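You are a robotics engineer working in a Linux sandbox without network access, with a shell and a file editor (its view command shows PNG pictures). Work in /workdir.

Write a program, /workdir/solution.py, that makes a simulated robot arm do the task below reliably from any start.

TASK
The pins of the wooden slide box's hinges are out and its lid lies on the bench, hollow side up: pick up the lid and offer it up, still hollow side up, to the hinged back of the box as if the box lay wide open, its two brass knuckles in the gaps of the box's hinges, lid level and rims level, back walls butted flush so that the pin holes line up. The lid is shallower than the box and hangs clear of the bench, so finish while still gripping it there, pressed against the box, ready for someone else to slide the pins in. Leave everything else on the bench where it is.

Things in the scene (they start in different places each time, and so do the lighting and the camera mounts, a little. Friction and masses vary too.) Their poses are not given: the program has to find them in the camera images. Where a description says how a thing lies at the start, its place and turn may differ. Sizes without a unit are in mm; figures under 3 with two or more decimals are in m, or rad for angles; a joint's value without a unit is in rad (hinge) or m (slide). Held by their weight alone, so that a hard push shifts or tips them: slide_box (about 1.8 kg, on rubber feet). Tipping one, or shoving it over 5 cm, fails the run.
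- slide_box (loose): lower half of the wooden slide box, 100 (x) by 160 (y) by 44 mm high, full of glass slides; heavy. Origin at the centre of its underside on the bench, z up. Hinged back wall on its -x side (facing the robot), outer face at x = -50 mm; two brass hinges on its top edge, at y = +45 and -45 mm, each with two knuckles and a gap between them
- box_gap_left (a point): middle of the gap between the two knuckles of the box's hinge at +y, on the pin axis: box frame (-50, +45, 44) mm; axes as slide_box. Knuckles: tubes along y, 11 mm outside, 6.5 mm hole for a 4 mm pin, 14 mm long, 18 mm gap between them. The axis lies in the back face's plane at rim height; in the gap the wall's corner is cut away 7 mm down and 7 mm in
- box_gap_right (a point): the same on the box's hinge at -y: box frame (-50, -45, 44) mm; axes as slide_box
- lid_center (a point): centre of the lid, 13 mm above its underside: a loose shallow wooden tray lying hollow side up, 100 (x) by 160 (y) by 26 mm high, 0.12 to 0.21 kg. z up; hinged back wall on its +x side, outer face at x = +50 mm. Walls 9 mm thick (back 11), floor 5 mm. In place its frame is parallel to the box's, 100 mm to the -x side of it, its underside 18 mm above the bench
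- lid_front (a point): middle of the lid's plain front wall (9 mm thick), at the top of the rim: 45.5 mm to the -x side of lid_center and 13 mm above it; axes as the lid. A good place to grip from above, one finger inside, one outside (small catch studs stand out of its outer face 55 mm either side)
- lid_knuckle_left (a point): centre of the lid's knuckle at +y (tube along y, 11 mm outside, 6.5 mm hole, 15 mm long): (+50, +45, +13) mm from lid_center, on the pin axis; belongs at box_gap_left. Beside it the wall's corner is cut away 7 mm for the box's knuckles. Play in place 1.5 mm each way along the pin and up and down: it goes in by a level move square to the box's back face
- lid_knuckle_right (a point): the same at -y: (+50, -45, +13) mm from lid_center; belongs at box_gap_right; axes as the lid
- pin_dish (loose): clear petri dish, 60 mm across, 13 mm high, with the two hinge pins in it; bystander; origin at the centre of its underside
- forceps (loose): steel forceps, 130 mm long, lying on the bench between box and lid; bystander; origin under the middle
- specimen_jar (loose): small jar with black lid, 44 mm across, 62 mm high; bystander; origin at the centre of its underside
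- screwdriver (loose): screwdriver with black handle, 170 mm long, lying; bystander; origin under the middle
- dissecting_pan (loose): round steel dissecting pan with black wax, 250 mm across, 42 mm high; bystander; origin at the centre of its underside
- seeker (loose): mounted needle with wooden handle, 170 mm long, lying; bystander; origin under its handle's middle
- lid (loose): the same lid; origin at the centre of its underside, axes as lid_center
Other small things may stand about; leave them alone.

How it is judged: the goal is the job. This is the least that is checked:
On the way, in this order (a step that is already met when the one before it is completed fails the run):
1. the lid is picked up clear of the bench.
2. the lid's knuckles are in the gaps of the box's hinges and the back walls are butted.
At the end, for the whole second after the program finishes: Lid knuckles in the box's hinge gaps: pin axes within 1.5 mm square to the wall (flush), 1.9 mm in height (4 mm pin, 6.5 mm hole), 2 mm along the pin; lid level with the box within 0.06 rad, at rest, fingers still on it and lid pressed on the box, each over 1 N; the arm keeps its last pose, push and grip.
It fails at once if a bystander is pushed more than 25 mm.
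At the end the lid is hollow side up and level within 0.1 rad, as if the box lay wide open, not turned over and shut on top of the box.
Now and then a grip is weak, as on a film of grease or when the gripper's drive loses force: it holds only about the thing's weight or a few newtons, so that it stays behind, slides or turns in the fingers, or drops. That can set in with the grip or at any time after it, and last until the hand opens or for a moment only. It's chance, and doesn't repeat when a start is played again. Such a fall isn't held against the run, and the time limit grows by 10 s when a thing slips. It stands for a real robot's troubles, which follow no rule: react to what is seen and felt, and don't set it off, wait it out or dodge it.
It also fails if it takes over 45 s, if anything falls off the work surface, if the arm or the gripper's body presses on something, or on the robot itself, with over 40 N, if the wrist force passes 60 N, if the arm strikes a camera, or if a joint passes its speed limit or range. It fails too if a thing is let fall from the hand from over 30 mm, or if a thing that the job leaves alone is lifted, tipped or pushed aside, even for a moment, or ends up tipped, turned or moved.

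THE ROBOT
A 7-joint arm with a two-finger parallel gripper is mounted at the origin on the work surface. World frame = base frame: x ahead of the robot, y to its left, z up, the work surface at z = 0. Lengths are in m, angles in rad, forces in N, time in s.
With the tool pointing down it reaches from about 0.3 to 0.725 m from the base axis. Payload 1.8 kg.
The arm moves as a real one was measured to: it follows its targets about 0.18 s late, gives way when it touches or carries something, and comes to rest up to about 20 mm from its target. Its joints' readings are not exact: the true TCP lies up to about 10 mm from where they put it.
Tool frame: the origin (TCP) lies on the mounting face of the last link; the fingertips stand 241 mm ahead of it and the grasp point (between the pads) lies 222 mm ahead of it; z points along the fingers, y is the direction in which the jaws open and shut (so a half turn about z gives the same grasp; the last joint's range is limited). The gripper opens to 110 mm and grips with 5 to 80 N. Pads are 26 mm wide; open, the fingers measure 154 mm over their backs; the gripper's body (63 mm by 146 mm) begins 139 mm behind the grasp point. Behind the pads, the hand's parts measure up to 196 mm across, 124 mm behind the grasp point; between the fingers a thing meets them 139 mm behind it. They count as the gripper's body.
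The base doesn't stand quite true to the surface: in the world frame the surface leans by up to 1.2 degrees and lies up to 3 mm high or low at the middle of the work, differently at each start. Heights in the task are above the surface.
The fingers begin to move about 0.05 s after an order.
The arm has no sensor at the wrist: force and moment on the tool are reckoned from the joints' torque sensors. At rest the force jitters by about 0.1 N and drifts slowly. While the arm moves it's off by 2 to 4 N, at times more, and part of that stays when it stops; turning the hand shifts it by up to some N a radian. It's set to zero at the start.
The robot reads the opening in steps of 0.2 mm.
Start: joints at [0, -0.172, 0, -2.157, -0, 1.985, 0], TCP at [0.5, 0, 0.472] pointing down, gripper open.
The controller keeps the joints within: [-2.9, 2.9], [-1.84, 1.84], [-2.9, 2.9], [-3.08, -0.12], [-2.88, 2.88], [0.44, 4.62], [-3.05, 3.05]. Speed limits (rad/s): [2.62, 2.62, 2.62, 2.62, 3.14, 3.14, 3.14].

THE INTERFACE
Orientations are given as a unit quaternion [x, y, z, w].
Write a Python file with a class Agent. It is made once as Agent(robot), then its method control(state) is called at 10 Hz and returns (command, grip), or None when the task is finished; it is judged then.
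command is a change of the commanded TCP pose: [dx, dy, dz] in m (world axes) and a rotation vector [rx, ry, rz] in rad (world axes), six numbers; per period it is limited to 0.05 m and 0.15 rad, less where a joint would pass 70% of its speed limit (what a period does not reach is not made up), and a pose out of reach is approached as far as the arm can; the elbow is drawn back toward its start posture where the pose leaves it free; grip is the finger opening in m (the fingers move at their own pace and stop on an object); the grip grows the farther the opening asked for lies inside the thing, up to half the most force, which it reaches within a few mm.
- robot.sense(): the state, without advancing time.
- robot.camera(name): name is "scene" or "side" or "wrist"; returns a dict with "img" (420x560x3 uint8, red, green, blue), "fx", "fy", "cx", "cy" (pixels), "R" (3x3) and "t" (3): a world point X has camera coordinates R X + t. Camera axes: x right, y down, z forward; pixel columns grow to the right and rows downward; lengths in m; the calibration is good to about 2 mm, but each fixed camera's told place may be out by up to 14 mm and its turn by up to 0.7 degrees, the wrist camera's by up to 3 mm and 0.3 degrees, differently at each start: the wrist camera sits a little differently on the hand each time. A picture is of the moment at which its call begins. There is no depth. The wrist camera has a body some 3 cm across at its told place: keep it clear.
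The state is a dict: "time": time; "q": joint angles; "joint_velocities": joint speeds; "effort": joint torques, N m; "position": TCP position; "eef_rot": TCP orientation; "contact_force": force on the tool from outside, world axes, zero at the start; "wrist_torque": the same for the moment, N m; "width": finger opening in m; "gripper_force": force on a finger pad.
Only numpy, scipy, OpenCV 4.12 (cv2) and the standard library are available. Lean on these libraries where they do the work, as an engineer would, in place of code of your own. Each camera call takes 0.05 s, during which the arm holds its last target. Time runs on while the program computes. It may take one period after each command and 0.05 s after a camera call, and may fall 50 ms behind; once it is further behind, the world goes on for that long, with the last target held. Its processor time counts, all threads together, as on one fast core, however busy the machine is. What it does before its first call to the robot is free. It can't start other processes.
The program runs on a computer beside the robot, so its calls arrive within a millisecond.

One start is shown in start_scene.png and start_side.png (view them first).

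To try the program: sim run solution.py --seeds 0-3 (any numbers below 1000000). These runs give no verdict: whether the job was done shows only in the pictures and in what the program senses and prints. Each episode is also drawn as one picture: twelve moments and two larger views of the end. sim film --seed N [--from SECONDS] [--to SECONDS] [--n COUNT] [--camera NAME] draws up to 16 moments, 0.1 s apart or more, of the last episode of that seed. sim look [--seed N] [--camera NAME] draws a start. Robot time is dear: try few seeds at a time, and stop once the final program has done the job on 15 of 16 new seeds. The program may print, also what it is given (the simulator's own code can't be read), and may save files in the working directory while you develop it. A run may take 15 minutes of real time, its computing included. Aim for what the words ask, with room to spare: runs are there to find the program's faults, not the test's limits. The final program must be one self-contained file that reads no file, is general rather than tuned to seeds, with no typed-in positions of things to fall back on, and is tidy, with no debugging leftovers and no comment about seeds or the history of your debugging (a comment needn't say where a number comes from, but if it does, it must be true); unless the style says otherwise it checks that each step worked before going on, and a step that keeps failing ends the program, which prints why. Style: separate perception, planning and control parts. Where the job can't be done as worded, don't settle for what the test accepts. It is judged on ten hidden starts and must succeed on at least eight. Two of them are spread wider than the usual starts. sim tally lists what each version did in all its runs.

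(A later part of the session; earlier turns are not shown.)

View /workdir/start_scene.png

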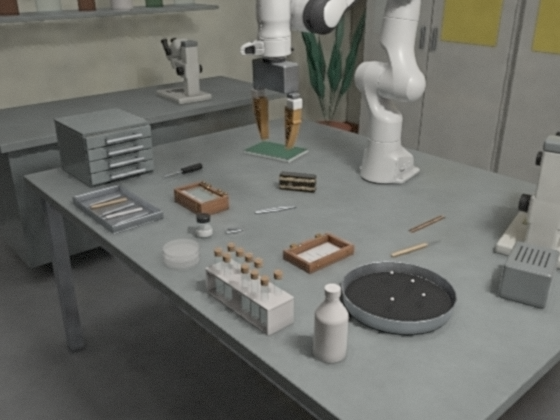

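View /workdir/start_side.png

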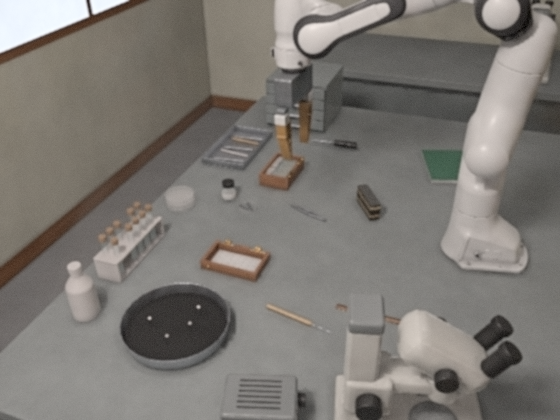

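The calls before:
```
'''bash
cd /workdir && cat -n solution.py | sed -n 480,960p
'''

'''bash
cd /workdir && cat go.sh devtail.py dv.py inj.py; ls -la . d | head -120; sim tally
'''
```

```text
   480	    return box @ pose((*relative[:2, 3], LID.height - BOX.height), (0, 0, yaw_of(relative))) @ inv(LID_CENTRE)
   481	
   482	
   483	def at_hinges(lid, box):
   484	    """Whether the lid is so close behind the box that it could catch under the knuckles."""
   485	    corners = apply(inv(box) @ lid, [[x, y, 0] for x in (0, -0.1) for y in (0.08, -0.08)])
   486	    return corners[:, 0].max() > -10 * MM and corners[:, 0].mean() < 0 and abs(corners[:, 1].mean()) < 0.14
   487	
   488	
   489	def clear_of_hinges(lid, box):
   490	    """The lid's pose drawn straight back from the box, if it is at the hinges."""
   491	    return pose(-box[:3, 0] * 20 * MM) @ lid if at_hinges(lid, box) else lid
   492	
   493	
   494	def carry_route(lid, box, grasp):
   495	    """Lid poses from the bench to above its place: up, in toward the robot, then round to the box."""
   496	    start = raised(laid_on_bench(lid, box), CARRY_HEIGHT)
   497	    end = beside(box, 30 * MM, CARRY_HEIGHT + LID.height - BOX.height)
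   498	    a, b = (start @ LID_CENTRE)[:3, 3], (end @ LID_CENTRE)[:3, 3]
   499	    if norm(b - a) < 0.12:
   500	        return [start, end]
   501	    via = a + 0.25 * (b - a)
   502	    via[:2] *= min(1, norm(b[:2]) / norm(via[:2]))
   503	    turn = turn_between(start @ grasp, end @ grasp)
   504	    return [start, moved(start @ LID_CENTRE, np.r_[via - a, 0, 0, 0.15 * turn]) @ inv(LID_CENTRE), end]
   505	
   506	
   507	def resting_place(lid, box, picked_from):
   508	    """Where to put down a slipping lid: where it came from or behind the box, whichever is nearer."""
   509	    behind = beside(box, 25 * MM, LID.height - BOX.height)
   510	    return min((picked_from, behind), key=lambda T: norm(apply(T, LID.centre) - apply(lid, LID.centre)))
   511	
   512	
   513	def misfit(lid, box):
   514	    """Offset of each lid knuckle from its gap (toward the box, along the pin, up), and the lid's tilt."""
   515	    relative = inv(box) @ lid
   516	    return apply(relative, LID.knuckles) - LID.knuckles, norm(relative[:2, 2])
   517	
   518	
   519	# ------------------------------------------------------------------- control
   520	
   521	class Arm:
   522	    """Leads the hand to goals, making up for the joints' friction and for the load.
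   523	
   524	    The arm acts as a spring toward its commanded pose, with dry friction in each joint, so the
   525	    command is offset from the wanted pose by the stretch that overcomes friction and load.
   526	    Poses here are those that the joint readings give.
   527	    """
   528	
   529	    JOINT_SPRING, TOOL_SPRING = np.array([40, 30, 50, 25, 35, 25, 10]), np.repeat([380, 14], 3)
   530	    JOINT_DAMPER, TOOL_DAMPER = np.array([4.6, 6.9, 5.8, 5.8, 3.5, 2.3, 1.2]), np.repeat([38, 2], 3)
   531	    FRICTION = 0.85 * np.array([1.0, 1.0, 0.95, 0.73, 0.88, 0.73, 0.3])
   532	    # Joints 1 and 3 keep sliding against each other as the elbow drifts back, so they do not stick.
   533	    STICKS = np.array([0, 1, 0, 1, 1, 1, 1])
   534	    CLOSE_ENOUGH = np.array([1, 0.6, 1, 0.6, 2, 1.5, 1.5]) * 1e-3
   535	    JOINT_STEP = 0.055 * np.array([2.62, 2.62, 2.62, 2.62, 3.14, 3.14, 3.14])
   536	    DELAY = 0.06
   537	    ACCELERATION = 8 * MM  # per period, per period
   538	    TURN_RADIUS = 0.25  # a radian counts as this many metres
   539	
   540	    def __init__(self, robot):
   541	        self.robot = robot
   542	        self.commanded = self.previous = tool_pose(robot.sense()["q"])
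   543	        self.wanted = self.commanded @ HAND
   544	        self.load = np.array([0, -0.85, 0, 0.55, 0, 0, 0])
   545	        self.weight = 0.0
   546	        self.pace = self.sent_at = 0.0
   547	        self.opening = 0.11
   548	
   549	    def step(self, goal, speed, pivot=np.eye(4), learn=True, push=np.zeros(3)):
   550	        """One period's command. The pivot, a frame on the hand, goes at most `speed` metres on and bears the push."""
   551	        turn = turn_between(self.wanted, goal)
   552	        self.wanted = self._advance(self.wanted @ pivot, goal @ pivot, turn, speed) @ inv(pivot)
   553	        state = self.robot.sense()
   554	        tool, J = tool_pose(state["q"]), jacobian(state["q"])
   555	        to_joints = np.linalg.pinv(J)
   556	        spring = np.diag(self.JOINT_SPRING) + J.T @ (self.TOOL_SPRING[:, None] * J)
   557	        load = self.load + J[2] * self.weight
   558	        if learn and self.pace < 5 * MM and self.is_slow():
   559	            self._learn_load(state, tool, J, spring @ to_joints, load)
   560	        wanted = self.wanted @ inv(HAND)
   561	        direction = np.clip(to_joints @ difference(wanted, tool) / self.CLOSE_ENOUGH, -1, 1)
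   562	        wrench = np.r_[push, np.cross((self.wanted @ pivot)[:3, 3] - tool[:3, 3], push)]
   563	        torque = load + self.FRICTION * self.STICKS * direction + J.T @ wrench
   564	        command = difference(moved(wanted, J @ np.linalg.solve(spring, torque)), self.commanded)
   565	        # Stay inside the controller's limits, so that the commanded pose remains known.
   566	        command /= max(1, norm(command[:3]) / 0.049, norm(command[3:]) / 0.149,
   567	                       np.abs(to_joints @ command / self.JOINT_STEP).max())
   568	        self.previous, self.commanded, self.sent_at = self.commanded, moved(self.commanded, command), state["time"]
   569	        return command, self.opening
   570	
   571	    def hold(self):
   572	        return self.step(self.wanted, 0.0, learn=False)
   573	
   574	    def is_slow(self):
   575	        state = self.robot.sense()
   576	        speed = jacobian(state["q"]) @ state["joint_velocities"]
   577	        return norm(speed[:3]) < 0.045 and norm(speed[3:]) < 0.12
   578	
   579	    def _advance(self, now, goal, turn, speed):
   580	        """The next pose on the way, with gentle starts and stops."""
   581	        move = np.r_[goal[:3, 3] - now[:3, 3], difference(turned(-turn) @ goal, now)[3:]]
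   582	        length = max(norm(move[:3]), self.TURN_RADIUS * max(abs(turn), norm(move[3:])), 1e-9)
   583	        braking = np.sqrt(self.ACCELERATION * (2 * length + self.ACCELERATION / 4)) - self.ACCELERATION / 2
   584	        self.pace = min(speed, self.pace + self.ACCELERATION, braking, length)
   585	        share = self.pace / length
   586	        return moved(moved(now, move * share), np.r_[0, 0, 0, 0, 0, turn * share])
   587	
   588	    def _learn_load(self, state, tool, J, spring, load):
   589	        """At low speed, whatever torque the spring gives beyond damping and friction is load."""
   590	        rate = state["joint_velocities"]
   591	        arrived = np.clip((state["time"] - self.sent_at - self.DELAY) / 0.1, 0, 1)
   592	        stretch = difference(blend(self.previous, self.commanded, arrived), tool)
   593	        excess = spring @ stretch - self.JOINT_DAMPER * rate - J.T @ (self.TOOL_DAMPER * (J @ rate)) - load
   594	        sliding = np.sign(rate) * (np.abs(rate) > 0.004)
   595	        friction = np.where(sliding, sliding * self.FRICTION, np.clip(excess, -self.FRICTION, self.FRICTION))
   596	        friction[[0, 2]] = self.FRICTION[[0, 2]] * sliding[0] * (sliding[0] == sliding[2])
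   597	        self.load = np.clip(self.load + 0.25 * (excess - friction), -4, 4)
   598	
   599	
   600	# ---------------------------------------------------------------------- task
   601	
   602	FAST, STEADY, SLOW = 35 * MM, 20 * MM, 10 * MM  # per period
   603	GRASP_OPENING = 32 * MM
   604	LID_WEIGHT = 1.6
   605	FIRM_GRIP = 15.0
   606	PRESS = 3.0  # well under the force that slides the box
   607	TRIES = 4
   608	
   609	
   610	class StepFailed(Exception):
   611	    """A step did not work, and may be tried again."""
   612	
   613	
   614	class GraspFailed(StepFailed):
   615	    """The lid was not caught, or is no longer held firmly."""
   616	
   617	
   618	class Agent:
   619	    """Runs the job as a generator that yields one command per period."""
   620	
   621	    def __init__(self, robot):
   622	        self.robot, self.eyes, self.arm = robot, Eyes(robot), Arm(robot)
   623	        self.box = self.lid = None  # latest poses in the world
   624	        self.box_surveyed = self.picked_from = None
   625	        self.grasp = None  # the hand's planned pose in the lid's frame
   626	        self.held = self.held_at_first = None  # the lid's seen pose in the hand's frame
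   627	        self.job = self.run()
   628	
   629	    def control(self, state):
   630	        return next(self.job, None)
   631	
   632	    def report(self, text):
   633	        print(f"{self.robot.sense()['time']:5.1f} s: {text}")
   634	
   635	    def run(self):
   636	        try:
   637	            yield from self.survey()
   638	            yield from self.inspect_box()
   639	            for attempt in range(TRIES):
   640	                try:
   641	                    yield from self.inspect_lid(disturbed=attempt > 0)
   642	                    yield from self.pick_up()
   643	                    yield from self.carry()
   644	                    yield from self.mate()
   645	                    return
   646	                except GraspFailed as trouble:
   647	                    self.report(f"{trouble}; gripping afresh")
   648	                    yield from self.let_go()
   649	            raise StepFailed(f"no firm grip in {TRIES} tries")
   650	        except StepFailed as trouble:
   651	            self.report(f"giving up: {trouble}")
   652	
   653	    # Motion
   654	
   655	    def hand(self):
   656	        return self.eyes.hand(self.robot.sense()["q"])
   657	
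   658	    def toward(self, goal, speed, **options):
   659	        """The command that takes the true hand toward a goal."""
   660	        q = self.robot.sense()["q"]
   661	        return self.arm.step(goal @ inv(self.eyes.hand(q)) @ tool_pose(q) @ HAND, speed, **options)
   662	
   663	    def lid_toward(self, goal, speed, **options):
   664	        return self.toward(goal @ inv(self.held), speed, pivot=pose(apply(self.held, LID.centre)), **options)
   665	
   666	    def move(self, goal, speed=FAST, tolerance=12 * MM, settle=True):
   667	        for _ in range(70):
   668	            left = difference(goal, self.hand())
   669	            if norm(left[:3]) < tolerance and norm(left[3:]) < 0.04 and (not settle or self.arm.is_slow()):
   670	                return
   671	            yield self.toward(goal, speed)
   672	        raise StepFailed("the hand does not reach its goal")
   673	
   674	    def move_lid(self, goal, speed, tolerance, watch_box=False):
   675	        """Take the held lid to the pose that goal() gives, watching the grip all the way."""
   676	        for _ in range(60):
   677	            self.watch(watch_box)
   678	            left = difference(goal() @ LID_CENTRE, self.lid @ LID_CENTRE)
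   679	            if norm(left[:3]) < tolerance and norm(left[3:]) < 0.02 + 10 * tolerance:
   680	                return
   681	            yield self.lid_toward(goal(), speed)
   682	        raise StepFailed("the lid does not reach its goal")
   683	
   684	    # Finding things
   685	
   686	    def survey(self):
   687	        for viewpoint in survey_poses():
   688	            yield from self.move(viewpoint)
   689	            view = self.eyes.look()
   690	            for tray in (BOX, LID):
   691	                fit = find_tray(view, tray)
   692	                if fit:
   693	                    self.eyes.note(view, tray, fit)
   694	            if {s.tray for s in self.eyes.sightings} == {BOX, LID}:
   695	                self.calibrate()
   696	                return
   697	        raise StepFailed("the box and the lid are not both to be seen")
   698	
   699	    def calibrate(self):
   700	        self.box, self.lid = self.eyes.calibrate()
   701	        self.box_surveyed = self.box
   702	
   703	    def inspect(self, tray, guess):
   704	        """Take a close look at a tray that has not been touched, and calibrate with it."""
   705	        yield from self.move(inspection_pose(tray, guess, choose_grasp(self.lid)))
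   706	        for _ in range(TRIES):
   707	            view = self.eyes.look()
   708	            fit = fit_pose(view, tray, guess, (0.01, 0.006, 0.03, 0.05), (10, 6, 4, 2.5))
   709	            if fit.support < 0.65 or not shows_knuckles(view, tray, fit.T):
   710	                fit = find_tray(view, tray)
   711	            if fit:
   712	                self.eyes.note(view, tray, fit)
   713	                self.calibrate()
   714	                return
   715	            yield self.arm.hold()
   716	        raise StepFailed(f"the {tray.name} is not where it was seen")
   717	
   718	    def inspect_box(self):
   719	        yield from self.inspect(BOX, self.box)
   720	
   721	    def inspect_lid(self, disturbed):
   722	        if not disturbed:
   723	            yield from self.inspect(LID, self.lid)
   724	            return
   725	        near = inspection_pose(LID, laid_on_bench(self.lid, self.box), self.grasp)
   726	        for viewpoint in [near, raised(near, 0.15)] + survey_poses():
   727	            yield from self.move(viewpoint)
   728	            fit = find_tray(self.eyes.look(), LID, (BOX, self.box), tilt=0.15)
   729	            if fit:
   730	                self.lid = fit.T
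   731	                return
   732	        raise StepFailed("the lid is nowhere to be seen hollow side up")
   733	
   734	    def watch(self, box_too):
   735	        """Update the poses of the held lid and, if asked, of the box. Raises GraspFailed if the lid slips."""
   736	        state = self.robot.sense()
   737	        self.lid = self.hand() @ self.held
   738	        if state["width"] < 3 * MM:
   739	            raise GraspFailed("the lid is out of the fingers")
   740	        if state["gripper_force"] < FIRM_GRIP:
   741	            raise GraspFailed("the grip has gone weak")
   742	        view = self.eyes.look()
   743	        fit = fit_pose(view, LID, view.hand @ self.held_at_first, (3 * MM, 3 * MM, 0.015, 0.02), (5, 2.5),
   744	                       (BOX, self.box), start=view.hand @ self.held)
   745	        if fit.support < 0.5:
   746	            fit = fit_pose(view, LID, view.hand @ self.held, (0.005, 0.01, 0.2, 0.05), (16, 12, 8, 4, 2.5))
   747	        seen = inv(view.hand) @ fit.T
   748	        slip = to_six(seen @ inv(self.held_at_first))
   749	        if fit.support < 0.5 or norm(slip[:3]) > 4 * MM or norm(slip[3:]) > 0.07:
   750	            if fit.support >= 0.5:
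   751	                self.held, self.lid = seen, fit.T
   752	            raise GraspFailed("the lid has slipped in the fingers")
   753	        self.held = blend(self.held, seen, 0.6)
   754	        self.lid = view.hand @ self.held
   755	        if not box_too:
   756	            return False
   757	        for reaches, spread in (((6, 2.5), (4 * MM, 2 * MM, 0.004, 0.01)), ((18, 12, 6, 2.5), (0.015, 2 * MM, 0.004, 0.06))):
   758	            fit = fit_pose(view, BOX, self.box_surveyed, spread, reaches, (LID, self.lid), start=self.box)
   759	            if fit.matched >= 12 and fit.support > 0.5:
   760	                self.box = blend(self.box, fit.T, 0.6)
   761	                return True
   762	        return False
   763	
   764	    # Handling the lid
   765	
   766	    def pick_up(self):
   767	        self.grasp = choose_grasp(self.lid)
   768	        self.arm.opening = GRASP_OPENING
   769	        yield from self.move(self.lid @ pose((0, 0, 0.055)) @ self.grasp, STEADY, 8 * MM, settle=False)
   770	        anchor, resting_force = self.lid, self.robot.sense()["contact_force"][2]
   771	        for _ in range(30):
   772	            fit = fit_pose(self.eyes.look(), LID, anchor, (5 * MM, 3 * MM, 0.01, 0.03), (6, 4, 2.5),
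   773	                           (BOX, self.box), start=self.lid)
   774	            if fit.support < 0.45:
   775	                raise GraspFailed("the lid is not under the hand")
   776	            if self.robot.sense()["contact_force"][2] - resting_force > 9:
   777	                raise GraspFailed("the fingers have met something")
   778	            self.lid = blend(self.lid, fit.T, 0.7)
   779	            off = to_six(inv(self.lid @ self.grasp) @ self.hand())
   780	            if norm(off[:2]) < 2 * MM and abs(off[2]) < 1.5 * MM and norm(off[3:]) < 0.015:
   781	                break
   782	            above = 0.0 if norm(off[:2]) < 6 * MM else GRIP_DEPTH + 10 * MM
   783	            yield self.toward(self.lid @ pose((0, 0, above)) @ self.grasp, SLOW)
   784	        else:
   785	            raise GraspFailed("the hand does not settle on the lid")
   786	
   787	        self.picked_from, self.arm.opening = self.lid, 0.0
   788	        for _ in range(4):
   789	            yield self.arm.hold()
   790	        view = self.eyes.look()
   791	        fit = fit_pose(view, LID, self.lid, (4 * MM, 2 * MM, 0.015, 0.02), other=(BOX, self.box))
   792	        self.held = self.held_at_first = inv(view.hand) @ fit.T
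   793	        self.arm.weight = LID_WEIGHT
   794	
   795	    def carry(self):
   796	        if at_hinges(self.lid, self.box):
   797	            free = raised(clear_of_hinges(self.lid, self.box), 6 * MM)
   798	            yield from self.move_lid(lambda: free, 5 * MM, 5 * MM)
   799	        lifted, *way, above = carry_route(self.lid, self.box, self.grasp)
   800	        yield from self.move_lid(lambda: lifted, STEADY, 20 * MM)
   801	        self.held_at_first = self.held  # the lid has now settled in the pads under its weight
   802	        self.report("the lid is up")
   803	        for waypoint in way:
   804	            yield from self.move_lid(lambda: waypoint, FAST, 80 * MM)
   805	        yield from self.move_lid(lambda: above, FAST, 8 * MM)
   806	        for _ in range(TRIES):
   807	            if self.watch(box_too=True):
   808	                break
   809	            yield self.lid_toward(above, SLOW)
   810	        else:
   811	            raise StepFailed("the box is not where it was seen")
   812	        yield from self.move_lid(lambda: beside(self.box, STANDOFF, 38 * MM), SLOW, 8 * MM, watch_box=True)
   813	
   814	    def let_go(self):
   815	        """Put the lid down if it is still in the fingers, open them, and lift the hand clear."""
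   816	        if self.held is not None:
   817	            yield from self.put_down()
   818	        self.held, self.arm.weight, self.arm.opening = None, 0.0, GRASP_OPENING
   819	        for _ in range(3):
   820	            yield self.arm.hold()
   821	        hand = self.hand()
   822	        clear = raised(hand, max(0.0, self.box[2, 3] + 0.04 - hand[2, 3]))
   823	        yield from self.move(clear, STEADY, 20 * MM, settle=False)
   824	
   825	    def put_down(self):
   826	        """Lower a slipping lid onto the bench, as long as it stays in the fingers."""
   827	        lid = self.hand() @ inv(self.grasp)
   828	        place = resting_place(lid, self.box, self.picked_from)
   829	        for goal in (clear_of_hinges(lid, self.box), raised(place, lid[2, 3] - place[2, 3]), place):
   830	            stalled = 0
   831	            for _ in range(40):
   832	                self.lid = self.hand() @ inv(self.grasp)
   833	                left = norm(difference(goal, self.lid)[:3])
   834	                if self.robot.sense()["width"] < 3 * MM:
   835	                    return
   836	                # A lid that has slid down in the fingers meets the bench early.
   837	                stalled = stalled + 1 if left < 20 * MM and self.arm.is_slow() else 0
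   838	                if left < (3 * MM if goal is place else 8 * MM) or stalled > 3:
   839	                    break
   840	                yield self.toward(goal @ self.grasp, 6 * MM if goal is place else STEADY, learn=False)
   841	
   842	    # Mating the hinges
   843	
   844	    def mate(self):
   845	        for _ in range(TRIES):
   846	            yield from self.line_up()
   847	            trouble = yield from self.insert()
   848	            if trouble is None:
   849	                return
   850	            self.report(f"{trouble}; backing off")
   851	        raise StepFailed(f"the knuckles do not go home in {TRIES} tries")
   852	
   853	    def line_up(self):
   854	        in_line = 0
   855	        for _ in range(45):
   856	            box_seen = self.watch(box_too=True)
   857	            offsets, tilt = misfit(self.lid, self.box)
   858	            good = (box_seen and np.abs(offsets[:, 1:]).max() < 0.7 * MM and tilt < 0.02
   859	                    and np.abs(offsets[:, 0] + STANDOFF).max() < 2.5 * MM and np.ptp(offsets[:, 0]) < 0.7 * MM)
   860	            in_line = in_line + 1 if good else 0
   861	            if in_line == 3:
   862	                return
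   863	            yield self.lid_toward(beside(self.box, STANDOFF), SLOW)
   864	        raise StepFailed("the lid does not line up with the box")
   865	
   866	    def steered(self, gap):
   867	        """The lid's goal at a gap behind the box, overdone a little against its present sideways and height error."""
   868	        return beside(self.box, gap) @ pose(-0.6 * misfit(self.lid, self.box)[0].mean(axis=0) * [0, 1, 1])
   869	
   870	    def insert(self):
   871	        """Move level into the hinges, then press. Returns what is wrong, or None if the lid is home."""
   872	        inward = self.box[:3, 0]
   873	        free_forces, gap, aim = [], STANDOFF, STANDOFF
   874	        for _ in range(22):
   875	            self.watch(box_too=True)
   876	            offset = misfit(self.lid, self.box)[0].mean(axis=0)
   877	            advancing, gap = gap + offset[0] > 0.3 * MM, -offset[0]
   878	            if gap < 1.5 * MM:
   879	                break
   880	            free_forces.append(self.robot.sense()["contact_force"] @ inward)
   881	            aim = max(aim - 1.3 * MM, gap - 4.5 * MM, -1 * MM)
   882	            # A blocked lid must not be taken for a heavier load.
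   883	            yield self.lid_toward(self.steered(aim), SLOW, learn=gap > 12 * MM or (advancing and gap > 3 * MM))
   884	        if gap > 3 * MM:
   885	            return f"the lid stops {gap / MM:.1f} mm short"
   886	
   887	        # The goal does not follow the box inward, so a box that gives way is not shoved along.
   888	        depth, press, felt = self.box[:3, 3] @ inward, 0.0, []
   889	        for step in range(20):
   890	            press = min(press + 1, PRESS) if step < 8 else press + 0.25 * (np.mean(felt[-3:]) < 2)
   891	            shoved = self.box[:3, 3] @ inward - depth
   892	            yield self.lid_toward(self.steered(shoved - 1 * MM), SLOW, learn=False, push=press * inward)
   893	            box_seen = self.watch(box_too=True)
   894	            felt.append(np.median(free_forces) - self.robot.sense()["contact_force"] @ inward)
   895	            offsets, tilt = misfit(self.lid, self.box)
   896	            worst = np.abs(offsets).max(axis=0) / MM
   897	            home = box_seen and (worst < [1.4, 1.3, 1.1]).all() and offsets[:, 0].min() > -1 * MM and tilt < 0.035
   898	            if step >= 6 and home and np.mean(felt[-3:]) >= 2:
   899	                self.report(f"done: knuckles off by {worst[0]:.1f} mm square to the wall, {worst[1]:.1f} mm along "
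   900	                            f"the pin and {worst[2]:.1f} mm in height; tilt {tilt:.3f} rad; "
   901	                            f"pressing with {np.mean(felt[-3:]):.1f} N")
   902	                return None
   903	        return f"the knuckles are off by {worst.round(1)} mm under {np.mean(felt[-3:]):.1f} N"
```

```text
cat solution.py devtail.py > dev.py; sim run dev.py --seeds $1


import pickle, time
np.set_printoptions(precision=1, suppress=True, linewidth=200)
_Agent = Agent
_fit = fit_pose
FITS = []
def fit_pose(view, tray, *a, **k):
    f = _fit(view, tray, *a, **k); FITS.append((tray.name, f)); return f
class Rec:
    def __init__(s, r): s.r = r; s.shots = []
    def sense(s): return s.r.sense()
    def camera(s, n):
        st = s.r.sense(); c = s.r.camera(n); s.shots.append((st, c)); return c
class Agent(_Agent):
    def __init__(s, r):
        s.rec = Rec(r); super().__init__(s.rec); s.f = open(f'd/r_{time.time_ns()}.pk', 'wb')
    def control(s, st):
        c = super().control(st)
        g, names = s.job, []
        while g is not None and getattr(g, 'gi_frame', None) is not None: names.append(g.gi_code.co_name); g = g.gi_yieldfrom
        pickle.dump(dict(st=st, c=c, ph='/'.join(names[1:]), shots=s.rec.shots[-1:] if (s.held is None and 'pick' not in str(names)) or c is None or int(st['time']*20)%9<3 else [], fits=[(n, tuple(f)) for n, f in FITS], box=s.box, lid=s.lid, held=s.held, grasp=s.grasp,
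                         err=s.eyes.errors, mount=s.eyes.mount, load=s.arm.load, wanted=s.arm.wanted, sv=s.box_surveyed), s.f); s.f.flush()
        s.rec.shots = []; FITS.clear()
        if c is None: print('file', s.f.name, 'cal', s.eyes.errors*1e3)
        return c
import pickle,glob,sys,cv2,numpy as np
from solution import *
np.set_printoptions(precision=1,suppress=True,linewidth=220)
def load(f):
    f=open(f,'rb'); o=[]
    while True:
        try: o.append(pickle.load(f))
        except Exception: return o
def view_of(r,i=-1):
    st,c=r['shots'][i]; t=tool_pose(st['q']+r['err'][:7]); return View(c,st,t,t@r['mount']@from_six(r['err'][7:]))
def draw(r,s=3,items=None):
    v=view_of(r); o=cv2.resize(r['shots'][-1][1]['img'][...,::-1],None,fx=s,fy=s,interpolation=cv2.INTER_CUBIC)
    f=lambda p:tuple(((np.array(p)+.5)*s*16-8).astype(int).tolist())
    items=items or [(LID,r['lid']),(BOX,r['box'])]
    for k,(t,T) in enumerate(items):
        if T is None: continue
        P,N,F,W=measure_edges(v,t,T,2.5,items[1-k] if len(items)>1 else None); E=((F-v.project(apply(T,P)))*N).sum(1)
        for p,w,e in zip(F,W,E): cv2.circle(o,f(p),32,(0,0,0) if w<0.05 else (0,255,0) if abs(e)<.4 else (0,255,255) if abs(e)<.8 else (0,0,255),-1,cv2.LINE_AA,4)
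        for p in v.project(apply(T,t.knuckles)): cv2.circle(o,f(p),40,(255,0,255),-1,cv2.LINE_AA,4)
    return o
def trace(f,t0=0,t1=99):
    for r in load(f):
        st=r['st']
        if not t0<=st['time']<=t1: continue
        s='%5.2f %-22s'%(st['time'],r['ph'][-22:])+' '.join('%s%d/%.2f'%(n[0],x[2],x[3]) for n,x in r['fits'][-2:])
        if r['held'] is not None: s+=f" rel{to_six(inv(r['box'])@r['lid'])*1e3} held{to_six(r['grasp']@r['held'])*1e3} box{to_six(inv(r['sv'])@r['box'])*1e3} F{st['contact_force']@r['box'][:3,:3]} g{st['gripper_force']:.0f}"
        else: s+=f" e{difference(tool_pose(st['q'])@HAND,r['wanted'])*1e3} F{st['contact_force']}"
        print(s)
if __name__=='__main__': trace(sys.argv[1] if len(sys.argv[1])>3 else sorted(glob.glob('d/r_*'))[int(sys.argv[1])],*map(float,sys.argv[2:]))
_A2=Agent
class Agent(_A2):
    n=0; on=0
    def control(s,st):
        c=super().control(st)
        if c is None: return c
        if s.held is not None and s.on==0:
            r=to_six(inv(s.box)@s.lid)
            if COND: s.on=1; print('inject',st['time'],r*1e3)
        if s.on==1:
            if c[1]>.02: s.on=2
            else: c=(c[0],WIDTH)
        return c
.:
total 18800
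drwxr-xr-x  4 agent agent    4096 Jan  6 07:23 .
drwxr-xr-x 23 root  root     4096 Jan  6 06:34 ..
-rw-r--r--  1 agent agent     288 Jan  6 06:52 P.npy
-rw-r--r--  1 agent agent     901 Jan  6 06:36 a1.py
-rw-r--r--  1 agent agent    1995 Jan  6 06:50 a10.py
-rw-r--r--  1 agent agent     209 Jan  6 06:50 a11.py
-rw-r--r--  1 agent agent     720 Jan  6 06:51 a12.py
-rw-r--r--  1 agent agent    1269 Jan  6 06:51 a13.py
-rw-r--r--  1 agent agent    2317 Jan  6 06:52 a14.py
-rw-r--r--  1 agent agent    1259 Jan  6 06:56 a15.py
-rw-r--r--  1 agent agent     341 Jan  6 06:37 a2.py
-rw-r--r--  1 agent agent    1099 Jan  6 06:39 a3.py
-rw-r--r--  1 agent agent     956 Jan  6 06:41 a4.py
-rw-r--r--  1 agent agent     612 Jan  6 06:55 a5.py
-rw-r--r--  1 agent agent    1588 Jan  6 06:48 a6.py
-rw-r--r--  1 agent agent     828 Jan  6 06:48 a7.py
-rw-r--r--  1 agent agent     535 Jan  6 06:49 a8.py
-rw-r--r--  1 agent agent    2539 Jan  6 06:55 a9.py
-rw-r--r--  1 agent agent    4959 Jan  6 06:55 arm.py
-rw-r--r--  1 agent agent    2211 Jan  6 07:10 cal.py
-rw-r--r--  1 agent agent    4213 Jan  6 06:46 ctl0.py
drwxr-xr-x  2 agent agent    4096 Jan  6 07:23 d
-rw-r--r--  1 agent agent   43979 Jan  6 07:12 dev.py
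-rw-r--r--  1 agent agent   44942 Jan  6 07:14 dev2.py
-rw-r--r--  1 agent agent    1317 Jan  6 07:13 devtail.py
-rw-r--r--  1 agent agent    1816 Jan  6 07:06 dv.py
-rw-r--r--  1 agent agent     330 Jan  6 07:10 e.py
-rw-r--r--  1 agent agent     547 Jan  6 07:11 e2.py
-rw-r--r--  1 agent agent     861 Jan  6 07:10 ev.py
-rw-r--r--  1 agent agent      63 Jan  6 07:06 go.sh
-rw-r--r--  1 agent agent     372 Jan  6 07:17 inj.py
-rw-r--r--  1 agent agent   45104 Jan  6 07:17 inj1.py
-rw-r--r--  1 agent agent   45112 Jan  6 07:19 inj2.py
-rw-r--r--  1 agent agent   45105 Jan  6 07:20 inj3.py
-rw-r--r--  1 agent agent   45124 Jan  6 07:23 inj4.py
-rw-r--r--  1 agent agent 5090146 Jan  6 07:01 m.png
-rw-r--r--  1 agent agent 4493047 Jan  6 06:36 m0.png
-rw-r--r--  1 agent agent 4497475 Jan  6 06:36 m1.png
-rw-r--r--  1 agent agent    2262 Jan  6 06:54 off.py
-rw-r--r--  1 agent agent   15899 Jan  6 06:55 perc.py
drwxr-xr-x  2 agent agent    4096 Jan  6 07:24 pics
-rw-r--r--  1 agent agent     545 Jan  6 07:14 play.py
-rw-r--r--  1 agent agent    1396 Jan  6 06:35 probe.py
-rw-r--r--  1 agent agent   20171 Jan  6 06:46 probe2.py
-rw-r--r--  1 agent agent     702 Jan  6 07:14 rp.py
-rw-r--r--  1 agent agent   43393 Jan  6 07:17 solution.py
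-rw-r--r--  1 agent agent  294016 Jan  1  1970 start_scene.png
-rw-r--r--  1 agent agent  303388 Jan  1  1970 start_side.png
-rw-r--r--  1 agent agent    1320 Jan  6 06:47 viz.py
-rw-r--r--  1 agent agent 1226397 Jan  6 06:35 w.png
-rw-r--r--  1 agent agent 2813212 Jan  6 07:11 z.png

d:
total 881800
drwxr-xr-x 2 agent agent     4096 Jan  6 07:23 .
drwxr-xr-x 4 agent agent     4096 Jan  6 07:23 ..
-rw-r--r-- 1 agent agent 14344884 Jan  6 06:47 p2_1799217981147.pk
-rw-r--r-- 1 agent agent 14340686 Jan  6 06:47 p2_1799217981441.pk
-rw-r--r-- 1 agent agent  8599910 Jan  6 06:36 probe_1799217378327.pk
-rw-r--r-- 1 agent agent  8599910 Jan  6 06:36 probe_1799217379207.pk
-rw-r--r-- 1 agent agent 56831237 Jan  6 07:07 r_1799219214977968148.pk
-rw-r--r-- 1 agent agent 56831746 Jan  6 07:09 r_1799219290774819278.pk
-rw-r--r-- 1 agent agent 60390269 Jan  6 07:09 r_1799219290778687273.pk
-rw-r--r-- 1 agent agent 55409279 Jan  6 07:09 r_1799219290873902297.pk
-rw-r--r-- 1 agent agent 61807582 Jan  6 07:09 r_1799219290876524844.pk
-rw-r--r-- 1 agent agent 58250411 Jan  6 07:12 r_1799219524255181877.pk
-rw-r--r-- 1 agent agent 64656062 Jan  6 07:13 r_1799219524379061150.pk
-rw-r--r-- 1 agent agent 67108864 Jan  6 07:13 r_1799219524631880426.pk
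-rw-r--r-- 1 agent agent 67108864 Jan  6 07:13 r_1799219524632584976.pk
-rw-r--r-- 1 agent agent 65350051 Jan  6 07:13 r_1799219576417707081.pk
-rw-r--r-- 1 agent agent 35159616 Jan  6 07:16 r_1799219690924856927.pk
-rw-r--r-- 1 agent agent 38738287 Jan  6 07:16 r_1799219691244156317.pk
-rw-r--r-- 1 agent agent 35887395 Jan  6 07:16 r_1799219691487349742.pk
-rw-r--r-- 1 agent agent 26718275 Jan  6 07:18 r_1799219838915112526.pk
-rw-r--r-- 1 agent agent 36739374 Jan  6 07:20 r_1799219944547544508.pk
-rw-r--r-- 1 agent agent 48213792 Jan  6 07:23 r_1799220043426660269.pk
-rw-r--r-- 1 agent agent 21822291 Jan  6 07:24 r_1799220208463656508.pk
version 1, probe.py: 2 runs, on seeds 0-1; peak wrist force 2 N, highest fall 0 mm, largest shift of a thing to be left alone 0 mm
version 2, probe2.py: 2 runs, on seeds 0-1; peak wrist force 60 N, highest fall 0 mm, largest shift of a thing to be left alone 6 mm
version 3, probe2.py: 2 runs, on seeds 0-1; peak wrist force 8 N, highest fall 0 mm, largest shift of a thing to be left alone 0 mm
version 4, dev.py: 1 runs, on seeds 0; peak wrist force 4 N, highest fall 0 mm, largest shift of a thing to be left alone 0 mm
version 5, dev.py: 4 runs, on seeds 1-4; peak wrist force 4 N, highest fall 0 mm, largest shift of a thing to be left alone 0 mm
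version 6, dev.py: 5 runs, on seeds 3,5-7,53; peak wrist force 5 N, highest fall 1 mm, largest shift of a thing to be left alone 0 mm
version 7, dev2.py: 3 runs, on seeds 3,6,8; peak wrist force 4 N, highest fall 0 mm, largest shift of a thing to be left alone 0 mm
version 8, inj1.py: 1 runs, on seeds 9; peak wrist force 4 N, highest fall 0 mm, largest shift of a thing to be left alone 2 mm
version 9, inj2.py: 1 runs, on seeds 10; peak wrist force 4 N, highest fall 0 mm, largest shift of a thing to be left alone 0 mm
version 10, inj3.py: 1 runs, on seeds 11; peak wrist force 4 N, highest fall 0 mm, largest shift of a thing to be left alone 3 mm
version 11, inj4.py: 1 runs, on seeds 12; peak wrist force 2 N, highest fall 6 mm, largest shift of a thing to be left alone 26 mm
The program as it stands hasn't run.
```

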